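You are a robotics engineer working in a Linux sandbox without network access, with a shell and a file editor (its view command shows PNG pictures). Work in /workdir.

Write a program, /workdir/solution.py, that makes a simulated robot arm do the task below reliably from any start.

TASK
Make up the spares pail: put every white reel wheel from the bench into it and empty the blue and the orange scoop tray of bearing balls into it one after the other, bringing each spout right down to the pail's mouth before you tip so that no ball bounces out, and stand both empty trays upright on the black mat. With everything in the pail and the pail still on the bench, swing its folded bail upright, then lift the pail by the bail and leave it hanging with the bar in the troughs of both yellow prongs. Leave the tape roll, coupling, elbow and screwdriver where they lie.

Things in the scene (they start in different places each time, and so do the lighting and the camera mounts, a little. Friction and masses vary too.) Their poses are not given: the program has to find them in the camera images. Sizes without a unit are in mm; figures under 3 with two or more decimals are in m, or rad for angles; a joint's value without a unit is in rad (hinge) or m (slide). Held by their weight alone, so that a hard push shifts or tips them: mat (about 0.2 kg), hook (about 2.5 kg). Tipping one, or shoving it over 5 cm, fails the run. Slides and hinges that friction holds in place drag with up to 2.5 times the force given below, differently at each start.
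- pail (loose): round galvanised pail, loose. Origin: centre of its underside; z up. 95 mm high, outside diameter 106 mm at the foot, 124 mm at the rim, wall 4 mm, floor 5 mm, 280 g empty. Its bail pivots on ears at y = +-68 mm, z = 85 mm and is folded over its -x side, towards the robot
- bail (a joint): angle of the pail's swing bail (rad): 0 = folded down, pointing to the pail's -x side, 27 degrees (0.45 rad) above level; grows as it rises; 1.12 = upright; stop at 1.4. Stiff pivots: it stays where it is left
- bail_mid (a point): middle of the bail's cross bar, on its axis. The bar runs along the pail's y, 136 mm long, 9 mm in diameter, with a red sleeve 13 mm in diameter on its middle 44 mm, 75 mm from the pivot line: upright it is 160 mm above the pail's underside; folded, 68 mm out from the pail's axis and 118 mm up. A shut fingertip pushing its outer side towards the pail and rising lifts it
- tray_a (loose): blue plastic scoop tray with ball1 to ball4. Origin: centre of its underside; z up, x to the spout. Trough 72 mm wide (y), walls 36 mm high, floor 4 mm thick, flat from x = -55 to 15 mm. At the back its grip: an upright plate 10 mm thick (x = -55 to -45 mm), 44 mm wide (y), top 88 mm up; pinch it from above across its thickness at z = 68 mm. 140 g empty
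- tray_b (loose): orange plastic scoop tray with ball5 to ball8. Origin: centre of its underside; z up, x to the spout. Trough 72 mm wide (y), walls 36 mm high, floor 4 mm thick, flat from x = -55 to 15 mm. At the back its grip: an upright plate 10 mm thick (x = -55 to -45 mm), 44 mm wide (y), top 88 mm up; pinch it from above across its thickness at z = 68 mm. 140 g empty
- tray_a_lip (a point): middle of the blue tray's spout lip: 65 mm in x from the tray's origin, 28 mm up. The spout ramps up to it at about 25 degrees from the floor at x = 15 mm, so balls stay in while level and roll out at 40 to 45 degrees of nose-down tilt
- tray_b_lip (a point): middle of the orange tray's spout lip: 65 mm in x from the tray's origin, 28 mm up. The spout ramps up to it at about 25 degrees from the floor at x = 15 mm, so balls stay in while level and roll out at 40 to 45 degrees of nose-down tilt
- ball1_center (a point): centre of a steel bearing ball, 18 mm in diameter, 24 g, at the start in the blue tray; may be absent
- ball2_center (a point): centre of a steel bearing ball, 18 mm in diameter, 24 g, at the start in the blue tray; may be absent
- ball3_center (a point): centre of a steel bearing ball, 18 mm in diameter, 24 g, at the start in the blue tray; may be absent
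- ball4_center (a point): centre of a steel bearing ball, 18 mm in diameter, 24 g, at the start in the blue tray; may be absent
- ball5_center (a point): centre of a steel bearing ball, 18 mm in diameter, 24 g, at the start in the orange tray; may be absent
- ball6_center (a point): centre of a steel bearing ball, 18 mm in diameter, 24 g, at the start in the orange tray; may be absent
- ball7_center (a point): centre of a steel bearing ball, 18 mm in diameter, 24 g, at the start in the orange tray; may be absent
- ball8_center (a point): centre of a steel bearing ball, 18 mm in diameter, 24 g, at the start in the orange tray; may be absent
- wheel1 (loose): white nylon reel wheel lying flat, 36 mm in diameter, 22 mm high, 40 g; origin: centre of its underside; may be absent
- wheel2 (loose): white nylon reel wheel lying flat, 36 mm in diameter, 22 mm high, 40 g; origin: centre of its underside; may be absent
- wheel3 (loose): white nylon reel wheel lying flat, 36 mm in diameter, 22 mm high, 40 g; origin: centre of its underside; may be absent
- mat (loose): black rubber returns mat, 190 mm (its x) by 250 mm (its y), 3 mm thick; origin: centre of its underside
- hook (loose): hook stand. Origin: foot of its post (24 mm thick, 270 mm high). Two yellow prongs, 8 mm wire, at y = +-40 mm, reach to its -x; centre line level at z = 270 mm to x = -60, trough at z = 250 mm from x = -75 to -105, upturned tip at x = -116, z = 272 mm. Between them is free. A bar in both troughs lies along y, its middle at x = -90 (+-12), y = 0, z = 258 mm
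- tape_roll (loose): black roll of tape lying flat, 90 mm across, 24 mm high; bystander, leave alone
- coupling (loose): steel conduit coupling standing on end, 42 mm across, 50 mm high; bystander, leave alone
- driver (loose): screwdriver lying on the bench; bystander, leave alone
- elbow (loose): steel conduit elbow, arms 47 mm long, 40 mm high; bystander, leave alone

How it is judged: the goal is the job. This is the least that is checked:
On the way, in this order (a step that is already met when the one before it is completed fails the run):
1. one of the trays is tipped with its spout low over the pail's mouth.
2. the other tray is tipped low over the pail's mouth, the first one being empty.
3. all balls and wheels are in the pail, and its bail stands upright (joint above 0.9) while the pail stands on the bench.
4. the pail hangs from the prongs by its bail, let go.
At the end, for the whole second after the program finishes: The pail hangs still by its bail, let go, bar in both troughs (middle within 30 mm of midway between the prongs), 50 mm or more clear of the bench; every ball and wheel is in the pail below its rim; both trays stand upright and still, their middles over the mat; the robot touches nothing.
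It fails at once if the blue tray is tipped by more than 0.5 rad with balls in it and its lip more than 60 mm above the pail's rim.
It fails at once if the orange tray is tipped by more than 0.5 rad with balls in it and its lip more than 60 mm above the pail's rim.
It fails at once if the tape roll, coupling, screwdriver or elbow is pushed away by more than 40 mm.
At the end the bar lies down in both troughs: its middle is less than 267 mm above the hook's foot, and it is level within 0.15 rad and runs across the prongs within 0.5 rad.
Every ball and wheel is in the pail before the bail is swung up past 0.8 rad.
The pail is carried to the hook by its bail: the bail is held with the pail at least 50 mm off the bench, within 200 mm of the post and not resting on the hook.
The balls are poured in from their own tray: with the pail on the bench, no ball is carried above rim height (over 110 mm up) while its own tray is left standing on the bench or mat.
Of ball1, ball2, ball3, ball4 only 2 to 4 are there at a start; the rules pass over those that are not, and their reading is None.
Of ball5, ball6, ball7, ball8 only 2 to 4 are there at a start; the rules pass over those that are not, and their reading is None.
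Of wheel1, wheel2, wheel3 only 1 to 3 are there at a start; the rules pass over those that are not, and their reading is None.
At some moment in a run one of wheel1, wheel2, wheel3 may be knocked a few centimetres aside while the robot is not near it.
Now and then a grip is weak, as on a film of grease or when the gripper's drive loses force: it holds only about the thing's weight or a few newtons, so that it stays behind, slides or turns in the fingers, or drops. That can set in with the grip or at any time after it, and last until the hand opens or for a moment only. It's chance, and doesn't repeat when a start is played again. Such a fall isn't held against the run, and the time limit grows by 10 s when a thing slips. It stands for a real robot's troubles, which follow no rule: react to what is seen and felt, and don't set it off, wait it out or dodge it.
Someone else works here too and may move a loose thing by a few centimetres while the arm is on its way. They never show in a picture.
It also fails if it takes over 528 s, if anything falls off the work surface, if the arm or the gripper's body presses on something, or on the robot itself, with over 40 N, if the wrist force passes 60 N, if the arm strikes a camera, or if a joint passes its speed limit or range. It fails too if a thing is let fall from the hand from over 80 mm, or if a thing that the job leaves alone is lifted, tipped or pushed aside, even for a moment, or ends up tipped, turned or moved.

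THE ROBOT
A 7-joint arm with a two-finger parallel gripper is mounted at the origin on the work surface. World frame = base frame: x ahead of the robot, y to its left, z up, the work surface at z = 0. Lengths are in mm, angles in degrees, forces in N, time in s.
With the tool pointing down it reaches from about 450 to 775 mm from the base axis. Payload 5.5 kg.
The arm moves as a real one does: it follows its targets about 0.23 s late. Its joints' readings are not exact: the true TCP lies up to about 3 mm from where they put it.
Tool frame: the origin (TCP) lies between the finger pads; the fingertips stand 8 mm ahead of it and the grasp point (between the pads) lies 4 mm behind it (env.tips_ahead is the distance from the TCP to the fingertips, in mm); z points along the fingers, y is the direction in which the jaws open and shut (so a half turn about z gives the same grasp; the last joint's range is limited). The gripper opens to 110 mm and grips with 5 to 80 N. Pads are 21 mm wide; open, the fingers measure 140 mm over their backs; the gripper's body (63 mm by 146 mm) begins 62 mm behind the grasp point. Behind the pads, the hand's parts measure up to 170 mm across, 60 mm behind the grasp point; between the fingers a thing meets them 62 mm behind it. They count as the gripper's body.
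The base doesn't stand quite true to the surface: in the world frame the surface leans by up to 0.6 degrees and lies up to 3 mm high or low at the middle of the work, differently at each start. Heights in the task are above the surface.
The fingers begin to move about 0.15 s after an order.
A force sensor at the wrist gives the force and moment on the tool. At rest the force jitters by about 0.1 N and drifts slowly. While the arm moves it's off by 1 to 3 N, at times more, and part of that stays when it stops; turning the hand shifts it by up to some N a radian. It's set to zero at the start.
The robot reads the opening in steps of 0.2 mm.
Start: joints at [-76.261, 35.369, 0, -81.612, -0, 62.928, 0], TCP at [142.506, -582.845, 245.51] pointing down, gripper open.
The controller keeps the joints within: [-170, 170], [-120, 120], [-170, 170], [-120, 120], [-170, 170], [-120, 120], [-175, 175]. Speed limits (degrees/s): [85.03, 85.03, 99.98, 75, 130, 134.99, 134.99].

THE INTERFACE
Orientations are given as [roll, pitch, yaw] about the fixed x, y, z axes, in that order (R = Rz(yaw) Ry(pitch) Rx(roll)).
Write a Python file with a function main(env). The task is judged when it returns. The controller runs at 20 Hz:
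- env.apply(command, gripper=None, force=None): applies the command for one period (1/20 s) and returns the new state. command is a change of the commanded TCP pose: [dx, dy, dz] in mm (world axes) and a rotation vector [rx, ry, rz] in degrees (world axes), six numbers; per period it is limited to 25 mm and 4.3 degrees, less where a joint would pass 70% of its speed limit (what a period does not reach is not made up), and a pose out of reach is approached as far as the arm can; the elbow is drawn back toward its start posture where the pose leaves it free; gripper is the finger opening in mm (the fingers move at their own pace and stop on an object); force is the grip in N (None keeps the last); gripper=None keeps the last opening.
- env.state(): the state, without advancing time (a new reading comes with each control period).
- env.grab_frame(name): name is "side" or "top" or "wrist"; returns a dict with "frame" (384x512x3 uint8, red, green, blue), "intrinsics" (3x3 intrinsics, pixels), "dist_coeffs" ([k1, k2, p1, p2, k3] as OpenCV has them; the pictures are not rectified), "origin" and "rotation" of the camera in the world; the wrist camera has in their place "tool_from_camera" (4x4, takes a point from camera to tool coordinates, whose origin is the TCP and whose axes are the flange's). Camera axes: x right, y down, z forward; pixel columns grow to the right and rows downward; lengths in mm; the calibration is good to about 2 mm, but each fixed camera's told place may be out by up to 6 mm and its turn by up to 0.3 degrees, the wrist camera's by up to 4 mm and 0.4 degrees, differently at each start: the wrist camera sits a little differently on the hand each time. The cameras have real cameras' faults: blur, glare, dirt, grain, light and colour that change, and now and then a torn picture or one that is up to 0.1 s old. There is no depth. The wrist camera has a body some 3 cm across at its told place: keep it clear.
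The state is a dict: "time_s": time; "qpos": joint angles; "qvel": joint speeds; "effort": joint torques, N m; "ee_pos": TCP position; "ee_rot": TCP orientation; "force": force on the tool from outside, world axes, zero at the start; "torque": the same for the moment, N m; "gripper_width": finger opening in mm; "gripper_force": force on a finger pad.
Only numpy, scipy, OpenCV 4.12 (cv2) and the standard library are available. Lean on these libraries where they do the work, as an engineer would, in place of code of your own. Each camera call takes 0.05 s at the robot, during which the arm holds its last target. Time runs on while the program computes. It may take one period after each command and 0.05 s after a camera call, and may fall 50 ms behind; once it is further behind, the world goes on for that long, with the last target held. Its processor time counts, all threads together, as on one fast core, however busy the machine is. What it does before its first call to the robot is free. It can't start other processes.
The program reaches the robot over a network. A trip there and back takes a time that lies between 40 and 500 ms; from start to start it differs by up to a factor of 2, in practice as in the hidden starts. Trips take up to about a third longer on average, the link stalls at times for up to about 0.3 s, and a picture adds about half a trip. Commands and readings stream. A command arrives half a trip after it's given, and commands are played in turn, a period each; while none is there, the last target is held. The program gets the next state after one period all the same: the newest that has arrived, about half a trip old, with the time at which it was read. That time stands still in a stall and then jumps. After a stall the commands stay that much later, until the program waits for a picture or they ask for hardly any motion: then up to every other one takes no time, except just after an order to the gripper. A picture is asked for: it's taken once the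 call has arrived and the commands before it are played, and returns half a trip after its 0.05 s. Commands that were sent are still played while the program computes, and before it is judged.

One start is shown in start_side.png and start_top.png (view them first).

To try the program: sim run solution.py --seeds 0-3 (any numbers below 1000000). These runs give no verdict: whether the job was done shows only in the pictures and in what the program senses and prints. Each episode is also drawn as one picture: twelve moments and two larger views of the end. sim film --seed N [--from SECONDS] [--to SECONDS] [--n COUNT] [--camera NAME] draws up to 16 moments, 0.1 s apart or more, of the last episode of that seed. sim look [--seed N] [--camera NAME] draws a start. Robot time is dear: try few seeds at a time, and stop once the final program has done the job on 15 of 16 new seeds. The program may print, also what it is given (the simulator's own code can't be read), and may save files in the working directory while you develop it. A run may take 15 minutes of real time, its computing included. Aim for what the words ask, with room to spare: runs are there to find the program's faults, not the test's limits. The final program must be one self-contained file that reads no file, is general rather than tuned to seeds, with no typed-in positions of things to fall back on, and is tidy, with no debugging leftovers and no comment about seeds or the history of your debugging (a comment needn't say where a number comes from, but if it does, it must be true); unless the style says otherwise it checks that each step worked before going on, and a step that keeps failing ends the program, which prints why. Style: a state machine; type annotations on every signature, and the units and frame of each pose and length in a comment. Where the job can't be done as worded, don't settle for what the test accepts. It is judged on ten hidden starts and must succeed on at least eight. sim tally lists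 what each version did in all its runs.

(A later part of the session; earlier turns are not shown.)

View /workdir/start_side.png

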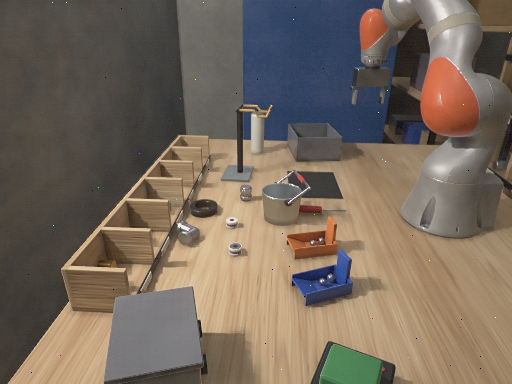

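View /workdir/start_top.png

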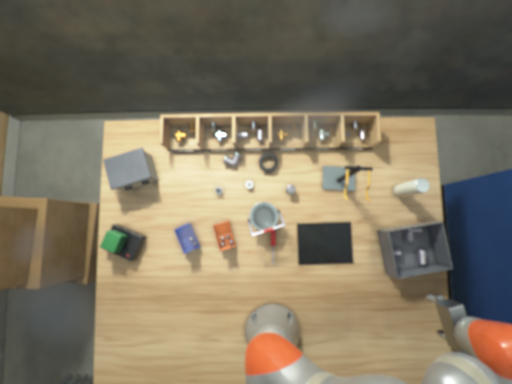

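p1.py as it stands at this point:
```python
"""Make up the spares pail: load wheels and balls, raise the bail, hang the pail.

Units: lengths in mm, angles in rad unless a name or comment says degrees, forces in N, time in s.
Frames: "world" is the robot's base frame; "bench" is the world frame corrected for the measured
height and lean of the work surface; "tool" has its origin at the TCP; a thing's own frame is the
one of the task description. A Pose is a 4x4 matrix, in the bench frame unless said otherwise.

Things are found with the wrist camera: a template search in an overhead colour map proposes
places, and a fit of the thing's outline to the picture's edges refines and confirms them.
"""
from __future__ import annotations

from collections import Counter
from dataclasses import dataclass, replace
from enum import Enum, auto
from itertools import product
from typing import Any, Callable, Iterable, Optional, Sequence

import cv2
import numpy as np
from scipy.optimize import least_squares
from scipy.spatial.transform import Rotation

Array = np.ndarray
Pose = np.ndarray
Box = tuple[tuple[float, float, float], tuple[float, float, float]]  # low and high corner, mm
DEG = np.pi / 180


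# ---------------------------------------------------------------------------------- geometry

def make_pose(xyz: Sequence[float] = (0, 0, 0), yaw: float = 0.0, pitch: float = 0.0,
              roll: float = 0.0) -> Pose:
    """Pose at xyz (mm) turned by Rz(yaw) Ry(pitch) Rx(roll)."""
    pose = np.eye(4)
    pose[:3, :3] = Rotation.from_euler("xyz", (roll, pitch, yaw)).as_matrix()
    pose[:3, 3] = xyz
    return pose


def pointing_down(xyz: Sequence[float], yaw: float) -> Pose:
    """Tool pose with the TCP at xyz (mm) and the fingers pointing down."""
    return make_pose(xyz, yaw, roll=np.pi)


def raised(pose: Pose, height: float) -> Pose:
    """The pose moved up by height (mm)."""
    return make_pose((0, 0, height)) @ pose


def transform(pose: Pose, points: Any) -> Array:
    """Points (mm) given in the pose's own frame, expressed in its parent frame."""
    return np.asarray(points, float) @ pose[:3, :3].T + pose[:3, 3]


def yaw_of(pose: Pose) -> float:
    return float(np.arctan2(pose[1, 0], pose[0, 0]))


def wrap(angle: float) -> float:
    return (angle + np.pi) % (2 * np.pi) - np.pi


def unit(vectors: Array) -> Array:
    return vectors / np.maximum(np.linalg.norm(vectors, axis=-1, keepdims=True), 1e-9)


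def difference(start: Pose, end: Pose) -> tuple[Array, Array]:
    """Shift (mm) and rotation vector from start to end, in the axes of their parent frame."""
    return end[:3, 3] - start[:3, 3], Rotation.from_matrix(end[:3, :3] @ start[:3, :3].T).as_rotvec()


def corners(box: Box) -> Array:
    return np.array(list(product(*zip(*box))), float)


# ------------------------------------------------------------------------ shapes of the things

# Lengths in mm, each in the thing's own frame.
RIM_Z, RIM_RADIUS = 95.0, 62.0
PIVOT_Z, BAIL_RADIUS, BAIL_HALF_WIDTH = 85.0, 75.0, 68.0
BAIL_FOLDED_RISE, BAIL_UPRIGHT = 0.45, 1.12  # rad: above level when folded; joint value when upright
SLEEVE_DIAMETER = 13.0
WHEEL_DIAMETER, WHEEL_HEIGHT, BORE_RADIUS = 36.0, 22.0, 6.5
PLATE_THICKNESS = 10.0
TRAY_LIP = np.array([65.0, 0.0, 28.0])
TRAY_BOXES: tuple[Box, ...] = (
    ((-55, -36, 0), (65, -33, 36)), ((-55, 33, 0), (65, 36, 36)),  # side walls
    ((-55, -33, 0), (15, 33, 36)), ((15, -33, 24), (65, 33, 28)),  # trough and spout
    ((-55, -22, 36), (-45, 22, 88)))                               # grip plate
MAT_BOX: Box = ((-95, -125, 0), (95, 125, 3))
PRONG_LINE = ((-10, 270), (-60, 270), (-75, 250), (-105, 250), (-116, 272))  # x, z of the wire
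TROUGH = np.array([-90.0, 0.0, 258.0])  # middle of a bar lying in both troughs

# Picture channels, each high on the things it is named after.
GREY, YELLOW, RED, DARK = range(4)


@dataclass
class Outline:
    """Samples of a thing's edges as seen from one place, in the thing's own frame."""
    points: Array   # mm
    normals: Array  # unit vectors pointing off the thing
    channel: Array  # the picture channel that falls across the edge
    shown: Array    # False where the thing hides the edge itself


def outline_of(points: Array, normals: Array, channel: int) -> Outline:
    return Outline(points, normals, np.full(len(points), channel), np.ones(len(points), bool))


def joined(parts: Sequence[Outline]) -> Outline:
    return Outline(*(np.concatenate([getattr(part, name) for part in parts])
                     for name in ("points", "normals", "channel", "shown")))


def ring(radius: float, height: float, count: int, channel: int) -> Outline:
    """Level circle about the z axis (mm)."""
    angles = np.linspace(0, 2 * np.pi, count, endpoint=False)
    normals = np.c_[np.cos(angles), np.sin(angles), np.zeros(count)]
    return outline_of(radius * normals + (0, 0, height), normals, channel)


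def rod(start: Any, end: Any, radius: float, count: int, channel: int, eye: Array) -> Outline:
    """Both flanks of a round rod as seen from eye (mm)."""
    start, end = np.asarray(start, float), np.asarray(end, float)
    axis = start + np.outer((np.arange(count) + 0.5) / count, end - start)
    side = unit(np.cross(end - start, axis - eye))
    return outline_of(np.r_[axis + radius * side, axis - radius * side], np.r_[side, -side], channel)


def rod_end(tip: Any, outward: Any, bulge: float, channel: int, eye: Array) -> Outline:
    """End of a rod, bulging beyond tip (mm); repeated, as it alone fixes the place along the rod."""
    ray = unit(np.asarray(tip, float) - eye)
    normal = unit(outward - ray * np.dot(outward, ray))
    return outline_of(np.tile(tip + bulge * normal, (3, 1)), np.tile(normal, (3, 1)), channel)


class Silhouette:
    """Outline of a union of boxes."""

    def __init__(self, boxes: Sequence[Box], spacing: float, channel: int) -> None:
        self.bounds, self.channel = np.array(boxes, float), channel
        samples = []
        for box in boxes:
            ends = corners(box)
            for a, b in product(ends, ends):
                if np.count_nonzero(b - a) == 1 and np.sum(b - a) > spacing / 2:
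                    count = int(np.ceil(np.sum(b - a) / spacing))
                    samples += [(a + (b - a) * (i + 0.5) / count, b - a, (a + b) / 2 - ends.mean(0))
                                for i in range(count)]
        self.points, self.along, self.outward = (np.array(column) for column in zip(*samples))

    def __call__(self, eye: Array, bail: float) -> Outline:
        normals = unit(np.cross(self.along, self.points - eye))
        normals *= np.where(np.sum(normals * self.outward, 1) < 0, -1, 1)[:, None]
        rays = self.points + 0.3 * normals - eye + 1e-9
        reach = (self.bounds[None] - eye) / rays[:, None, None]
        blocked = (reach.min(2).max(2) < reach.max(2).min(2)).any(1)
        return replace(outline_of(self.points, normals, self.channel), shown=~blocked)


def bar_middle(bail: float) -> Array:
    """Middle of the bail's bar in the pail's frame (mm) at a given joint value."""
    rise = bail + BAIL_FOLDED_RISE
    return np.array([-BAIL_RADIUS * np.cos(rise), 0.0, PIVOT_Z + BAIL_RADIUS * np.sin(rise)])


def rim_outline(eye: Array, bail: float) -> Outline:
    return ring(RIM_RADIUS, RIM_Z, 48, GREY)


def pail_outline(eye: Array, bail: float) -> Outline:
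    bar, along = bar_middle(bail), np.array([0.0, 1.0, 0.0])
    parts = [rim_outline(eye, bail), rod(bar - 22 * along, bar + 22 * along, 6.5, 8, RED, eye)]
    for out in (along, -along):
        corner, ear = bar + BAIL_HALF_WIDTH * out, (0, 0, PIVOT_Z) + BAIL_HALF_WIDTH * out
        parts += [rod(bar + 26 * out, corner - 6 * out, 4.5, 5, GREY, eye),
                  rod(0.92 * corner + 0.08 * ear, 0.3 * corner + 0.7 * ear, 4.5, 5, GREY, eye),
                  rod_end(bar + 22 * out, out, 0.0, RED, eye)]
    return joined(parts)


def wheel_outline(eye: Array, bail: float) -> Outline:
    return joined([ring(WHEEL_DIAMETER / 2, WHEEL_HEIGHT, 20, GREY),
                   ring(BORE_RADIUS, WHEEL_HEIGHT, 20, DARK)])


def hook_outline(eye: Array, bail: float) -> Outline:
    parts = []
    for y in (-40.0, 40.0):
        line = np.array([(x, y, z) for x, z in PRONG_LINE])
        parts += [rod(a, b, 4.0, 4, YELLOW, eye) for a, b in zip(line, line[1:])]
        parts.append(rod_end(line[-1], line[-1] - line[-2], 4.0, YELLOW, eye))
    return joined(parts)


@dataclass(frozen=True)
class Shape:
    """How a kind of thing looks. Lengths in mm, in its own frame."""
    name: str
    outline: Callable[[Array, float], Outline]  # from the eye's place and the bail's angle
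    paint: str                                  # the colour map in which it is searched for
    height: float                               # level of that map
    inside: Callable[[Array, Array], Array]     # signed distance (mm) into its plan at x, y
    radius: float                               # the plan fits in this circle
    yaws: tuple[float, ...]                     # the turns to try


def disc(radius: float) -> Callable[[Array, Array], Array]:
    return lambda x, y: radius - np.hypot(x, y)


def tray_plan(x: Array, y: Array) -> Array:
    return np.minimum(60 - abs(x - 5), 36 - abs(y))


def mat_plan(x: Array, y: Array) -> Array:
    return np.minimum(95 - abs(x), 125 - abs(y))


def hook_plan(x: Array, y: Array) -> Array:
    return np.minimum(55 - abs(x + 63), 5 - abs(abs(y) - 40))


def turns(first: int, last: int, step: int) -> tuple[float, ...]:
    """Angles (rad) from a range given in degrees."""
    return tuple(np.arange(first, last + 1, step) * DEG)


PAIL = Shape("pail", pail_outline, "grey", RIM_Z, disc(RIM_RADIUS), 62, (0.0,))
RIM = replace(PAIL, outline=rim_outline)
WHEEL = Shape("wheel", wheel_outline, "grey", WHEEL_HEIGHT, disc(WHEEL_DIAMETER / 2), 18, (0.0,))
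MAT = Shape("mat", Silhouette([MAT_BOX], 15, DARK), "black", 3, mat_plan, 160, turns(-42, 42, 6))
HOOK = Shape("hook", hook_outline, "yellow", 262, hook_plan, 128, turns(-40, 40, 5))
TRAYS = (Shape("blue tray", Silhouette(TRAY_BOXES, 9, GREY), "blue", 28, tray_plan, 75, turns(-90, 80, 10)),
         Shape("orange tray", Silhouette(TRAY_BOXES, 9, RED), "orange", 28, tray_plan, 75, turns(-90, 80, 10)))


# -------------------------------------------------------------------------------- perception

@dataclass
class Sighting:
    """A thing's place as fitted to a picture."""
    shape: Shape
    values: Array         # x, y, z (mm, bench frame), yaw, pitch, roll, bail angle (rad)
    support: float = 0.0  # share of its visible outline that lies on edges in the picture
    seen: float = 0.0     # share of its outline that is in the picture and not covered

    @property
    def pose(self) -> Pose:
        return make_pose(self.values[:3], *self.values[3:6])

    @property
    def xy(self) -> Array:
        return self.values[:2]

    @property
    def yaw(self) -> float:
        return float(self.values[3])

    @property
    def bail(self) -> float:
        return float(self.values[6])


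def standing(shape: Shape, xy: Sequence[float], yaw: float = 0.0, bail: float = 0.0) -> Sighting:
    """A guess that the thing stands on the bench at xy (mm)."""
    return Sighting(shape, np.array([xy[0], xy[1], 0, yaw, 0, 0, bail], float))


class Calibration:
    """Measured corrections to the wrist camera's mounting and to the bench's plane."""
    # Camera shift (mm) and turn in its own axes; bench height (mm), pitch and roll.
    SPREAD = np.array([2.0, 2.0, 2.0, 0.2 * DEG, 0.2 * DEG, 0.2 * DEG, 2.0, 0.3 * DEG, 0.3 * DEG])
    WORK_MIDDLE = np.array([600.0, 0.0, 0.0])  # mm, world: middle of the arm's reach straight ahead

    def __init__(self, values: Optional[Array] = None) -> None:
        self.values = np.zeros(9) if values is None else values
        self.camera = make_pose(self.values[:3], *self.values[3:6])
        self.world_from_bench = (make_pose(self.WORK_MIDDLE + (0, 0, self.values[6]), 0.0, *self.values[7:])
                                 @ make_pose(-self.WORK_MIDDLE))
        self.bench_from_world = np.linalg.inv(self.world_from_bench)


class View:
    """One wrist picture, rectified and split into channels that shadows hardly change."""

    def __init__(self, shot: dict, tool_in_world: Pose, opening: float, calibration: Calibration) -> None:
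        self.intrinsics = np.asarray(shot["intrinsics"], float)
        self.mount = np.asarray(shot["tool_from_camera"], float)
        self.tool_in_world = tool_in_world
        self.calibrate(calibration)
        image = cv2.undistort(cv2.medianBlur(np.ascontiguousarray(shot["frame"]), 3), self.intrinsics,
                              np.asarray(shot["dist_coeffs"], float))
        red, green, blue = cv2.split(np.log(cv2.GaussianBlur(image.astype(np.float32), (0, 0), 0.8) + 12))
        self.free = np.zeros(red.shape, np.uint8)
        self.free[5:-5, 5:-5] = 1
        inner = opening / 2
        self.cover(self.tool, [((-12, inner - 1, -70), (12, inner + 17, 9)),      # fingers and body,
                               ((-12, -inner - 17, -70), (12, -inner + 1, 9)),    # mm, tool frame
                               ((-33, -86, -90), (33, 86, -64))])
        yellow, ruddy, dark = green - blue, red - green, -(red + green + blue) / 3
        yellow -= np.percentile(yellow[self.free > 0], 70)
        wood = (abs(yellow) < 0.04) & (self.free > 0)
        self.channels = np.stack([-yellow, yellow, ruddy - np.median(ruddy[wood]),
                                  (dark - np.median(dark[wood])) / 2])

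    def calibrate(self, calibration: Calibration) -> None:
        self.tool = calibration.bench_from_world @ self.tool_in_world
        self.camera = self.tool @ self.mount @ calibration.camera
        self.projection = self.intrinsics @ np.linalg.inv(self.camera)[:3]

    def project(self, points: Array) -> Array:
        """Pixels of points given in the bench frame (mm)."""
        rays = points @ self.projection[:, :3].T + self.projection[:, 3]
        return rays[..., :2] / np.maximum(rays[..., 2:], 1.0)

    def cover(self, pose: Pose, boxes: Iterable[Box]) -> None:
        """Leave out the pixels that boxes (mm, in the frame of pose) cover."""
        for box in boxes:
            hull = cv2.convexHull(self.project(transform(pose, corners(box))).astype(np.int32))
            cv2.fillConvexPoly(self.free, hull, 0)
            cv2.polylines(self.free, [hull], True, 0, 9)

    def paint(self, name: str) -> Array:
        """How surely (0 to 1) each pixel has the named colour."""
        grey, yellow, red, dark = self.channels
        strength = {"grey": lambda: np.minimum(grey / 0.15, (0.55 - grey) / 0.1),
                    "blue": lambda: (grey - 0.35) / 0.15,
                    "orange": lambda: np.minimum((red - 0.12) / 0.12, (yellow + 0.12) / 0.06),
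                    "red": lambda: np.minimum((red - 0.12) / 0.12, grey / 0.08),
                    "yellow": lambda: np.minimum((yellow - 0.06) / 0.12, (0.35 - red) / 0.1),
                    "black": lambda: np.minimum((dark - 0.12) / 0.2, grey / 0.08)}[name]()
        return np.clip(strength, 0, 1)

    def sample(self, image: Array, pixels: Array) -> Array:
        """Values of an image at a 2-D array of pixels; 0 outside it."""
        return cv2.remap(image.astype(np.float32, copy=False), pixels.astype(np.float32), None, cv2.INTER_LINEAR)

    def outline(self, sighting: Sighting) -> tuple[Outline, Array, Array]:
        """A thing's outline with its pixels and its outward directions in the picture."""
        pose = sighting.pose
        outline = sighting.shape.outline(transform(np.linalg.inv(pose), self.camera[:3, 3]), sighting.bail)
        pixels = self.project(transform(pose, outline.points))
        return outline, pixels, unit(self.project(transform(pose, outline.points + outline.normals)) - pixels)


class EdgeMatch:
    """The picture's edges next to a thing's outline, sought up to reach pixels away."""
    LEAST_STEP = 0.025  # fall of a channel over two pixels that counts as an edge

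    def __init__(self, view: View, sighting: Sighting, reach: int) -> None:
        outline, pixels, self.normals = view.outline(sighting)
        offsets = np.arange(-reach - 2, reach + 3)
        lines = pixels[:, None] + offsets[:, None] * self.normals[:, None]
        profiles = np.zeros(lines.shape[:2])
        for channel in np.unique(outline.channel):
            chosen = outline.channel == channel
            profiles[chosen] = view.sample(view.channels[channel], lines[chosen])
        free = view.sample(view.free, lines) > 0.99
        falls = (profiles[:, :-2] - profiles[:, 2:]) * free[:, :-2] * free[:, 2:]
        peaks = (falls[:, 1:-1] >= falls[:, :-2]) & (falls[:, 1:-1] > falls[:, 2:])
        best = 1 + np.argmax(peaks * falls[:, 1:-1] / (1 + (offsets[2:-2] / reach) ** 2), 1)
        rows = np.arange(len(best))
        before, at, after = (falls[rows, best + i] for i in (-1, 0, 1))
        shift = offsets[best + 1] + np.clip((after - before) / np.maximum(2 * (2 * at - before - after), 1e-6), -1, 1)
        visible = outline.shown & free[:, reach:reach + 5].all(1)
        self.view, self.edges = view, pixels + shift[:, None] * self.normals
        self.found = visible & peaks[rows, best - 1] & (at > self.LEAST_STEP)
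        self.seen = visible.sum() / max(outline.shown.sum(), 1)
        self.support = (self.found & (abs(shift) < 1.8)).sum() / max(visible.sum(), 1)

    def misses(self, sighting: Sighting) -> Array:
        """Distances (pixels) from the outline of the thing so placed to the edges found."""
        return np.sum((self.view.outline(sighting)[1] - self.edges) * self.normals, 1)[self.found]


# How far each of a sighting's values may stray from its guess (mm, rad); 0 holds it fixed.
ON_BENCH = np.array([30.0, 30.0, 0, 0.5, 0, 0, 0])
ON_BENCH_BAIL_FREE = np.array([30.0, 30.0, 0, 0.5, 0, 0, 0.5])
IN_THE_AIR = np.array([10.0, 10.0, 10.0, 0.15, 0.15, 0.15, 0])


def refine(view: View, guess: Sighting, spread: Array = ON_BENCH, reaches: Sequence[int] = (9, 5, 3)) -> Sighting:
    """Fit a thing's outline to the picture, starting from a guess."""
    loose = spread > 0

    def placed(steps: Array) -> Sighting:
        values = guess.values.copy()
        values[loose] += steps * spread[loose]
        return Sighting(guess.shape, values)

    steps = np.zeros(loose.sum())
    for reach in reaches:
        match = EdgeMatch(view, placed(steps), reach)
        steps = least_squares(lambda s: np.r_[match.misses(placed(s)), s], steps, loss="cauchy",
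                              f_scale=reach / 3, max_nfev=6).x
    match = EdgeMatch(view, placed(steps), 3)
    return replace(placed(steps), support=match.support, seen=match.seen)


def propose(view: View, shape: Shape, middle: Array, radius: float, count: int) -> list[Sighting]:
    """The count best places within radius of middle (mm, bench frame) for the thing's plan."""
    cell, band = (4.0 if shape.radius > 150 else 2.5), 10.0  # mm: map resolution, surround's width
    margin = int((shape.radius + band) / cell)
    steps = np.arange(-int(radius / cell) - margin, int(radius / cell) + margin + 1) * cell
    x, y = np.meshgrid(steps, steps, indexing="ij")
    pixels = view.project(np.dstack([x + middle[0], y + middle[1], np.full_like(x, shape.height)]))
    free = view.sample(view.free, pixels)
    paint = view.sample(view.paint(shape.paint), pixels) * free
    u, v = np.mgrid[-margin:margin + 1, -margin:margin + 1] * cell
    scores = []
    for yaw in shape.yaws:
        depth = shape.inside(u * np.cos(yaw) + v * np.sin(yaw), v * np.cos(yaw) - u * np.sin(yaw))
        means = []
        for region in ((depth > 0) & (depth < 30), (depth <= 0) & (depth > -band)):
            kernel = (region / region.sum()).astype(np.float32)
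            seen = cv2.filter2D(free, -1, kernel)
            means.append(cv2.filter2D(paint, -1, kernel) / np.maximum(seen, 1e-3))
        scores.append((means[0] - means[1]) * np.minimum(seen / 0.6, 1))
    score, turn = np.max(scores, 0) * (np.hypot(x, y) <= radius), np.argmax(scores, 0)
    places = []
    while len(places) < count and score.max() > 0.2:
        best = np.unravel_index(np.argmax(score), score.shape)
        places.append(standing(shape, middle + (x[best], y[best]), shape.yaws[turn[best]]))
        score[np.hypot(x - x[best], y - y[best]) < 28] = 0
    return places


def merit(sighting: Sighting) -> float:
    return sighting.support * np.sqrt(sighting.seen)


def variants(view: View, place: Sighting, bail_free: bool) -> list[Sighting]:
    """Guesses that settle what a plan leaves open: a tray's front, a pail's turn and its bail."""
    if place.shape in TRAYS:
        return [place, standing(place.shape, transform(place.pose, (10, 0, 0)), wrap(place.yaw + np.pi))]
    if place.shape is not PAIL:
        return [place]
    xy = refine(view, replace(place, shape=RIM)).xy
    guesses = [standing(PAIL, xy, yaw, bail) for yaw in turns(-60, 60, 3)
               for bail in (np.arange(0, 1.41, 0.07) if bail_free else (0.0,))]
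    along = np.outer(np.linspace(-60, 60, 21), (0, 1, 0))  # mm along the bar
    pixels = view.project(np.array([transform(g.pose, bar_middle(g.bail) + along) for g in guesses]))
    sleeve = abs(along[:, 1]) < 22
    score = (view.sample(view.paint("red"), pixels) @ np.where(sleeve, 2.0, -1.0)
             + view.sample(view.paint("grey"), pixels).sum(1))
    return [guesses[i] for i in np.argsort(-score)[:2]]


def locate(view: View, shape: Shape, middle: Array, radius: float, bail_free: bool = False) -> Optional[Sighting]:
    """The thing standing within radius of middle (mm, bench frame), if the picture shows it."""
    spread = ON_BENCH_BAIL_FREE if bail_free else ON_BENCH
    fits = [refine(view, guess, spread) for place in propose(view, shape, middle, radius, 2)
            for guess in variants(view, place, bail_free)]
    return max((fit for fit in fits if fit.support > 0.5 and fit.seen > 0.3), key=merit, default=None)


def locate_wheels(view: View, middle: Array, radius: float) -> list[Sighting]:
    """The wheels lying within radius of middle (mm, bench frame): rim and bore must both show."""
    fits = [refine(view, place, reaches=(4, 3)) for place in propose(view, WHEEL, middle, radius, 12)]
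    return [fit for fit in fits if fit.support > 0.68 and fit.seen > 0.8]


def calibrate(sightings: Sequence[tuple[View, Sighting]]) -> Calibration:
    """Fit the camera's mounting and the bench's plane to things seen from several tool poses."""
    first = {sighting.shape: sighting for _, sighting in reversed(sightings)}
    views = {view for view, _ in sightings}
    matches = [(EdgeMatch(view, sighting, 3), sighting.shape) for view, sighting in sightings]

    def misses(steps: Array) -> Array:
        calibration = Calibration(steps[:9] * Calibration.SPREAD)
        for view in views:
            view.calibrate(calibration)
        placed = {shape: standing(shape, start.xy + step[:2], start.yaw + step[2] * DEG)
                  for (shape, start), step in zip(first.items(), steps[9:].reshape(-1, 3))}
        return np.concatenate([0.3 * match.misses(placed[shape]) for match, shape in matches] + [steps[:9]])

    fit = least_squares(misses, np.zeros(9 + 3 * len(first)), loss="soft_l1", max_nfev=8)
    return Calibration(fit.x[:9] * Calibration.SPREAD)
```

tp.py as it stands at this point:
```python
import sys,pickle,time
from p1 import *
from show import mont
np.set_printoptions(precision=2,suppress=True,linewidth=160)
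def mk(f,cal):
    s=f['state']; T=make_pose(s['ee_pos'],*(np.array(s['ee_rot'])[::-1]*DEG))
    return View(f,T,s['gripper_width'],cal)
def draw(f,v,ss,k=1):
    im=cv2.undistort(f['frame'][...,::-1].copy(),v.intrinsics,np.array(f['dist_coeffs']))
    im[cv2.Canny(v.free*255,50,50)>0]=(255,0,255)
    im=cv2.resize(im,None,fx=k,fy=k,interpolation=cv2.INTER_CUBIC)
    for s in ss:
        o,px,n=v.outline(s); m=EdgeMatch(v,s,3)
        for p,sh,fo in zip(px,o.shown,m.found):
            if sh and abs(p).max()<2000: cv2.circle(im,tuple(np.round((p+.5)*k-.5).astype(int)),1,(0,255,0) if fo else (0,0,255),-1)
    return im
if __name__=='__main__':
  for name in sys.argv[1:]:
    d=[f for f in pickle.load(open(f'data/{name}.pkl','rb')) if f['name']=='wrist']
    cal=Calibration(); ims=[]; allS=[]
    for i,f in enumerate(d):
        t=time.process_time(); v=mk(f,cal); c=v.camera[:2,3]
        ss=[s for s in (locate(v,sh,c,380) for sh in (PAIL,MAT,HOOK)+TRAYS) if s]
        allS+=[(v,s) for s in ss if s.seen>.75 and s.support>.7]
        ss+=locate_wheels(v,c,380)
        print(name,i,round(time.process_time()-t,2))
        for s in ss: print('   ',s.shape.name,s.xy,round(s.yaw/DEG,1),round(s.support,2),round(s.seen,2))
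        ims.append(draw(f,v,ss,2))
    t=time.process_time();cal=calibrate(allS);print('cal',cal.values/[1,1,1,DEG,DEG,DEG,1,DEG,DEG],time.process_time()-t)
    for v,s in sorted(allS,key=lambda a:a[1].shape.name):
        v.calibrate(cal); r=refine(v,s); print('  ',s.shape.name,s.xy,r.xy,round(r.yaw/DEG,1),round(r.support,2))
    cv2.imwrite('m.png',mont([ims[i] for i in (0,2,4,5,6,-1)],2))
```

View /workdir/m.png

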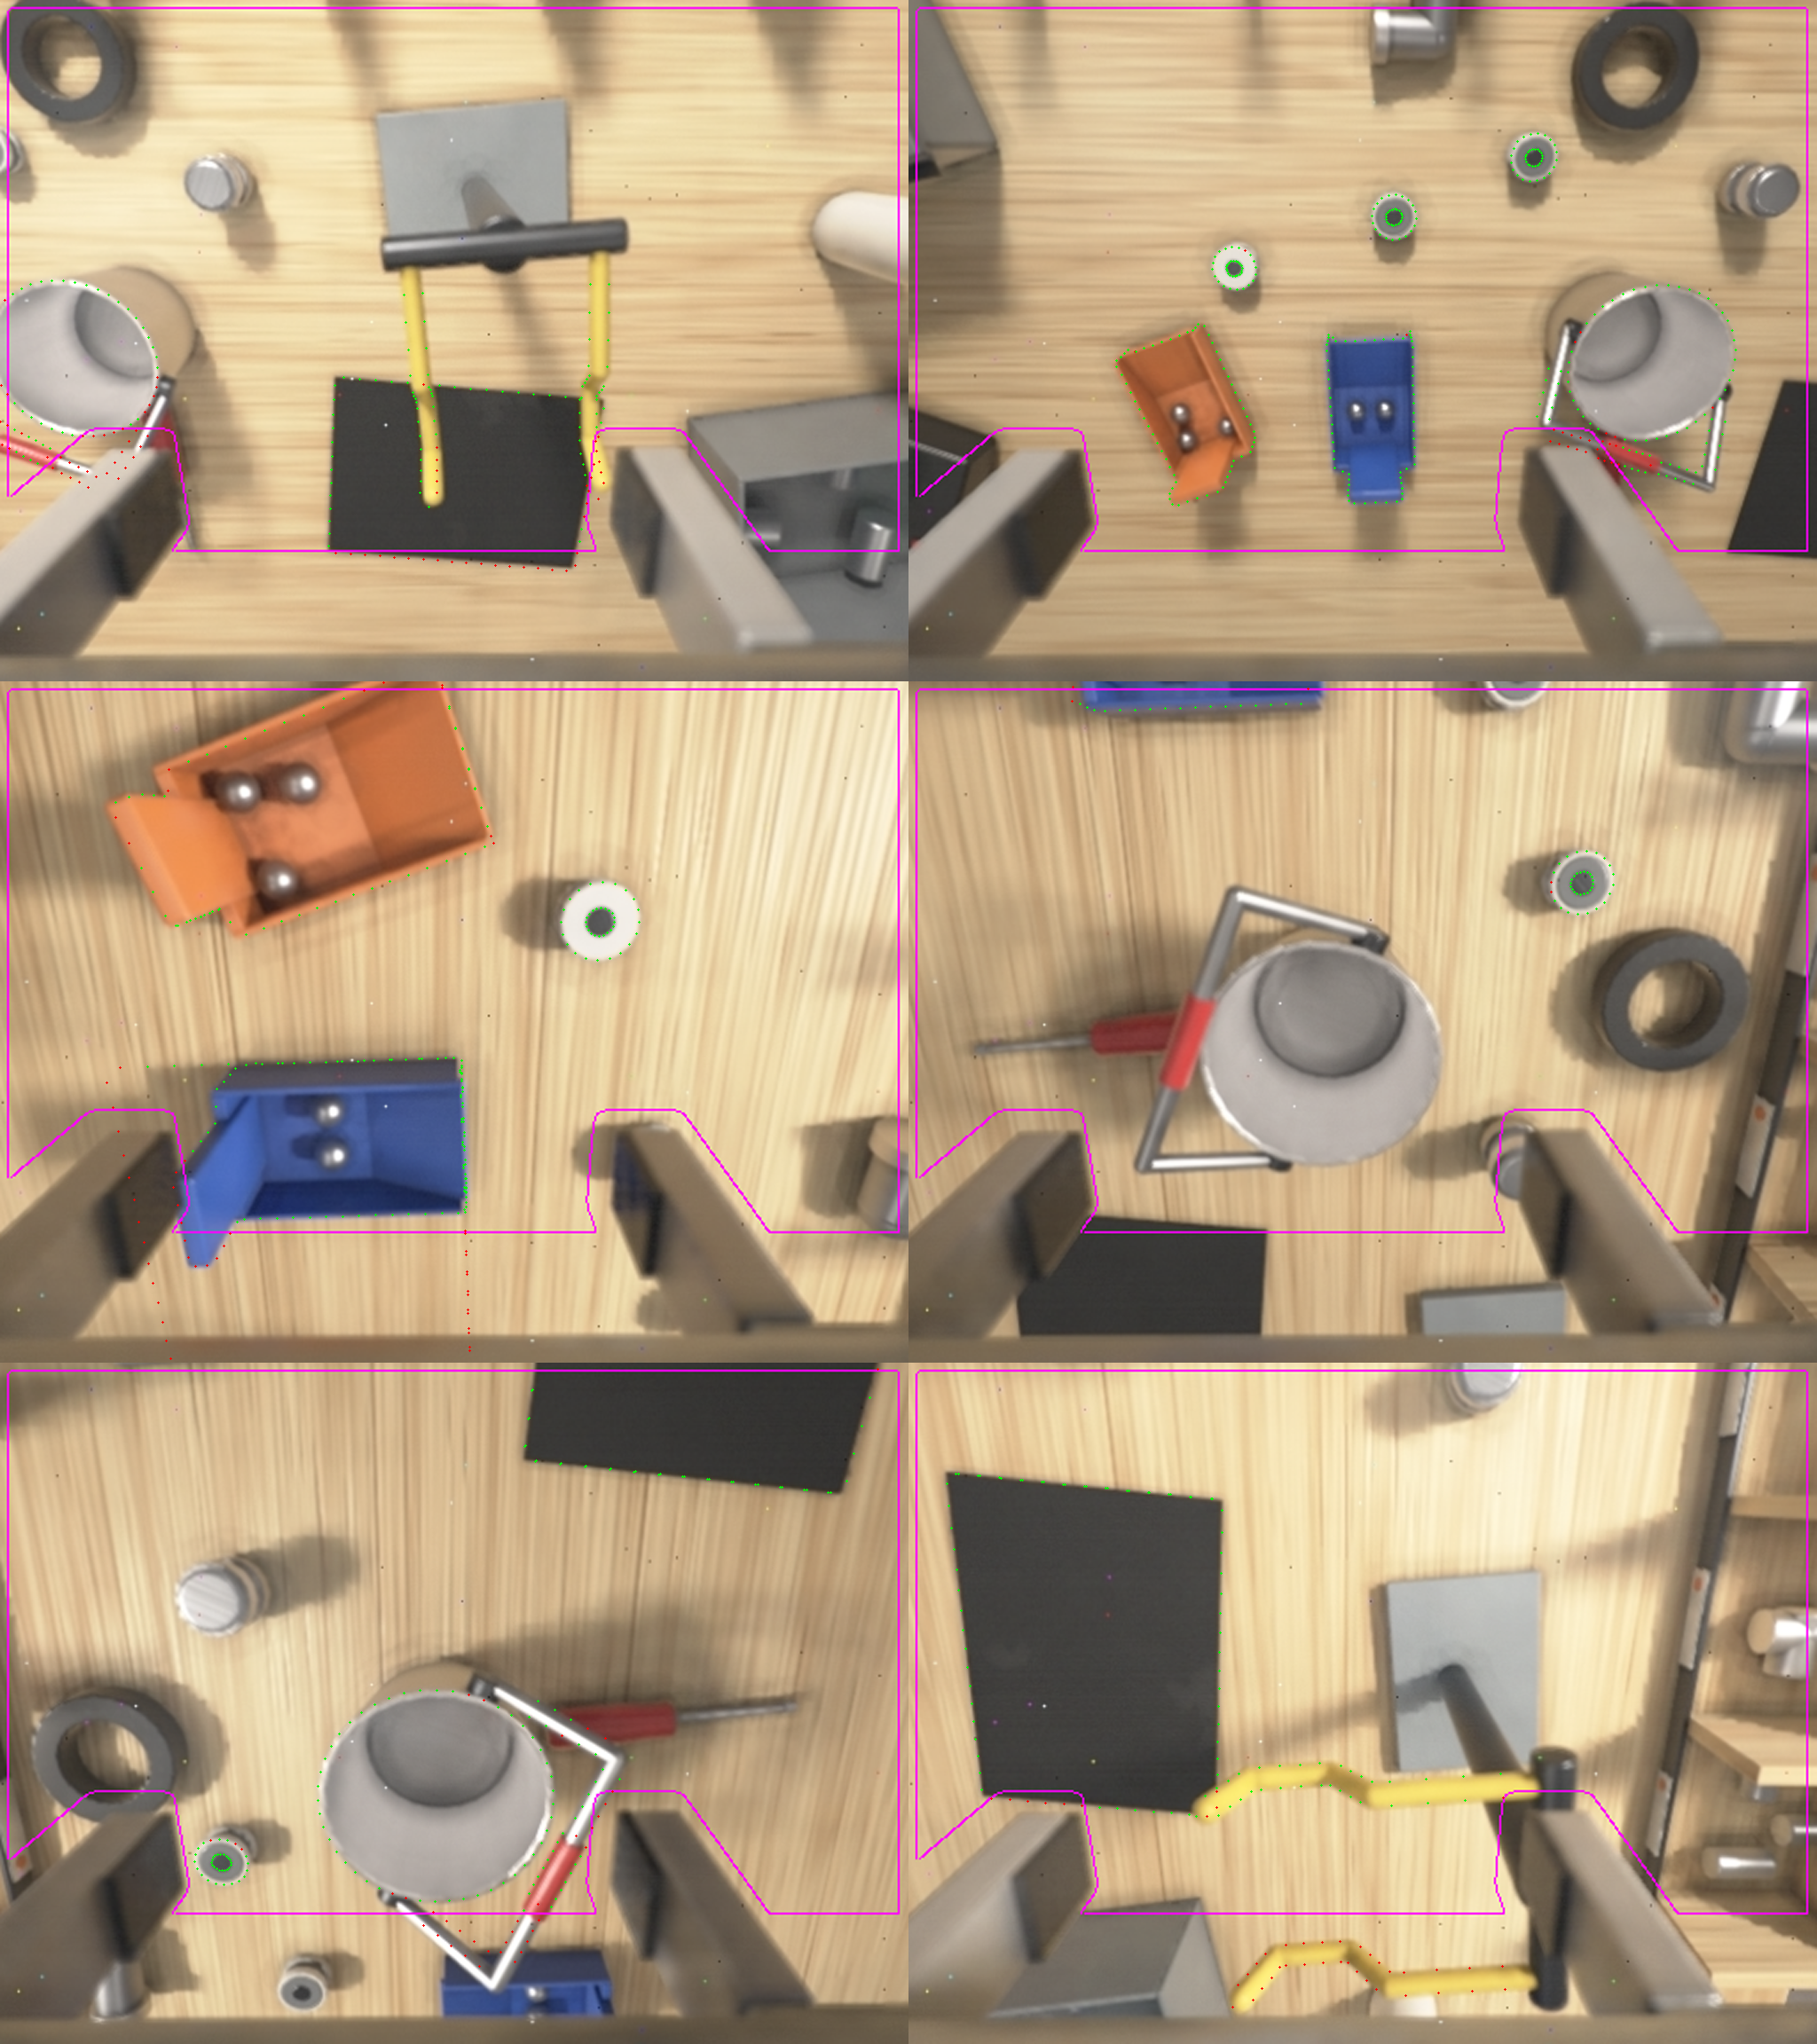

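```bash
cd /workdir; python3 - <<'E'
s=open('p1.py').read()
s=s.replace("""[((-12, inner - 1, -70), (12, inner + 17, 9)),      # fingers and body,
                               ((-12, -inner - 17, -70), (12, -inner + 1, 9)),    # mm, tool frame
                               ((-33, -86, -90), (33, 86, -64))])""","""[((-10, inner, -70), (10, inner + 15, 8)),    # fingers and body,
                               ((-10, -inner - 15, -70), (10, -inner, 8)),  # mm, tool frame
                               ((-20, -86, -80), (33, 86, -64))])""")
s=s.replace("np.minimum((dark - 0.12) / 0.2, grey / 0.08)","np.minimum((dark - 0.12) / 0.2, (0.25 - abs(grey - 0.25)) / 0.08)")
open('p1.py','w').write(s)
E
cat > t2.py <<'E'
from tp import *
import cProfile,pstats
ims=[]
for name in ('s0','s8','s9'):
  d=[f for f in pickle.load(open(f'data/{name}.pkl','rb')) if f['name']=='wrist']
  for i in (1,5,6):
    v=mk(d[i],Calibration()); c=v.camera[:2,3]
    pr=propose(v,PAIL,c,380,2); print([p.xy for p in pr])
    g=variants(v,pr[0],True); print([a.values for a in g])
    r=refine(v,g[0],ON_BENCH_BAIL_FREE+[0,0,10,0,0,0,0]); print(r.values,r.support)
    if i==5: ims.append(draw(d[i],v,[r],3)[200:1000,300:1200])
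cv2.imwrite('m.png',mont(ims,2))
cProfile.run("[locate(v,sh,c,380) for sh in (PAIL,MAT,HOOK)+TRAYS]",'prof'); pstats.Stats('prof').sort_stats('tottime').print_stats(6)
E
OMP_NUM_THREADS=1 python3 t2.py
```

View /workdir/m.png

```text
[array([533.5 ,  17.57]), array([ 663.5 , -224.93])]
[array([532.42,  17.87,   0.  ,  -0.37,   0.  ,   0.  ,   0.21]), array([532.42,  17.87,   0.  ,  -0.37,   0.  ,   0.  ,   0.14])]
[532.98  17.69   1.84  -0.39   0.     0.     0.14] 0.9181818181818182
[array([534.96,  16.04]), array([ 442.46, -131.46])]
[array([534.92,  16.48,   0.  ,  -0.37,   0.  ,   0.  ,   0.21]), array([534.92,  16.48,   0.  ,  -0.37,   0.  ,   0.  ,   0.14])]
[534.48  16.22   0.12  -0.39   0.     0.     0.17] 0.7818181818181819
[array([535.  ,  18.98]), array([ 402.5 , -191.02])]
[array([533.11,  18.11,   0.  ,  -0.47,   0.  ,   0.  ,   0.07]), array([533.11,  18.11,   0.  ,  -0.37,   0.  ,   0.  ,   0.28])]
[532.94  17.49   1.84  -0.41   0.     0.     0.19] 0.8165137614678899
[array([ 671.02, -262.48]), array([511.02,  62.52])]
[array([ 675.73, -269.8 ,    0.  ,   -0.89,    0.  ,    0.  ,    0.91]), array([ 675.73, -269.8 ,    0.  ,   -0.79,    0.  ,    0.  ,    0.84])]
[ 684.42 -270.59   -4.34   -0.81    0.      0.      0.82] 0.17647058823529413
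[array([509.97,  63.53]), array([ 442.47, -113.97])]
[array([509.29,  62.27,   0.  ,   0.21,   0.  ,   0.  ,   0.28]), array([509.29,  62.27,   0.  ,   0.21,   0.  ,   0.  ,   0.35])]
[509.26  61.66  -1.57   0.22   0.     0.     0.2 ] 0.9090909090909091
[array([510.03,  61.48]), array([ 432.53, -181.02])]
[array([510.4 ,  59.39,   0.  ,   0.16,   0.  ,   0.  ,   0.21]), array([510.4 ,  59.39,   0.  ,   0.21,   0.  ,   0.  ,   0.21])]
[510.17  61.29  -2.77   0.22   0.     0.     0.17] 0.6823529411764706
[array([558.47,  17.54]), array([ 683.47, -254.96])]
[array([557.11,  16.54,   0.  ,   0.21,   0.  ,   0.  ,   0.21]), array([557.11,  16.54,   0.  ,   0.21,   0.  ,   0.  ,   0.14])]
[555.88  17.06  -2.88   0.21   0.     0.     0.13] 0.9
[array([557.42,  21.03]), array([ 437.42, -126.47])]
[array([555.35,  22.5 ,   0.  ,   0.21,   0.  ,   0.  ,   0.21]), array([555.35,  22.5 ,   0.  ,   0.26,   0.  ,   0.  ,   0.14])]
[555.48  20.96  -2.74   0.22   0.     0.     0.15] 0.8636363636363636
[array([549.98,  16.51]), array([ 424.98, -193.49])]
[array([549.53,  14.1 ,   0.  ,   0.21,   0.  ,   0.  ,   0.21]), array([549.53,  14.1 ,   0.  ,   0.21,   0.  ,   0.  ,   0.14])]
[550.98  17.62  -4.89   0.2    0.     0.     0.15] 0.7636363636363637
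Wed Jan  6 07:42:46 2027    prof

         482808 function calls (482627 primitive calls) in 8.162 seconds

   Ordered by: internal time
   List reduced from 305 to 6 due to restriction <6>

   ncalls  tottime  percall  cumtime  percall filename:lineno(function)
      276    6.862    0.025    6.862    0.025 {filter2D}
     9142    0.225    0.000    0.225    0.000 {method 'reduce' of 'numpy.ufunc' objects}
       59    0.113    0.002    0.113    0.002 {method 'argmax' of 'numpy.ndarray' objects}
        5    0.094    0.019    7.208    1.442 /workdir/p1.py:403(propose)
     1607    0.043    0.000    0.043    0.000 /workdir/p1.py:314(project)
```

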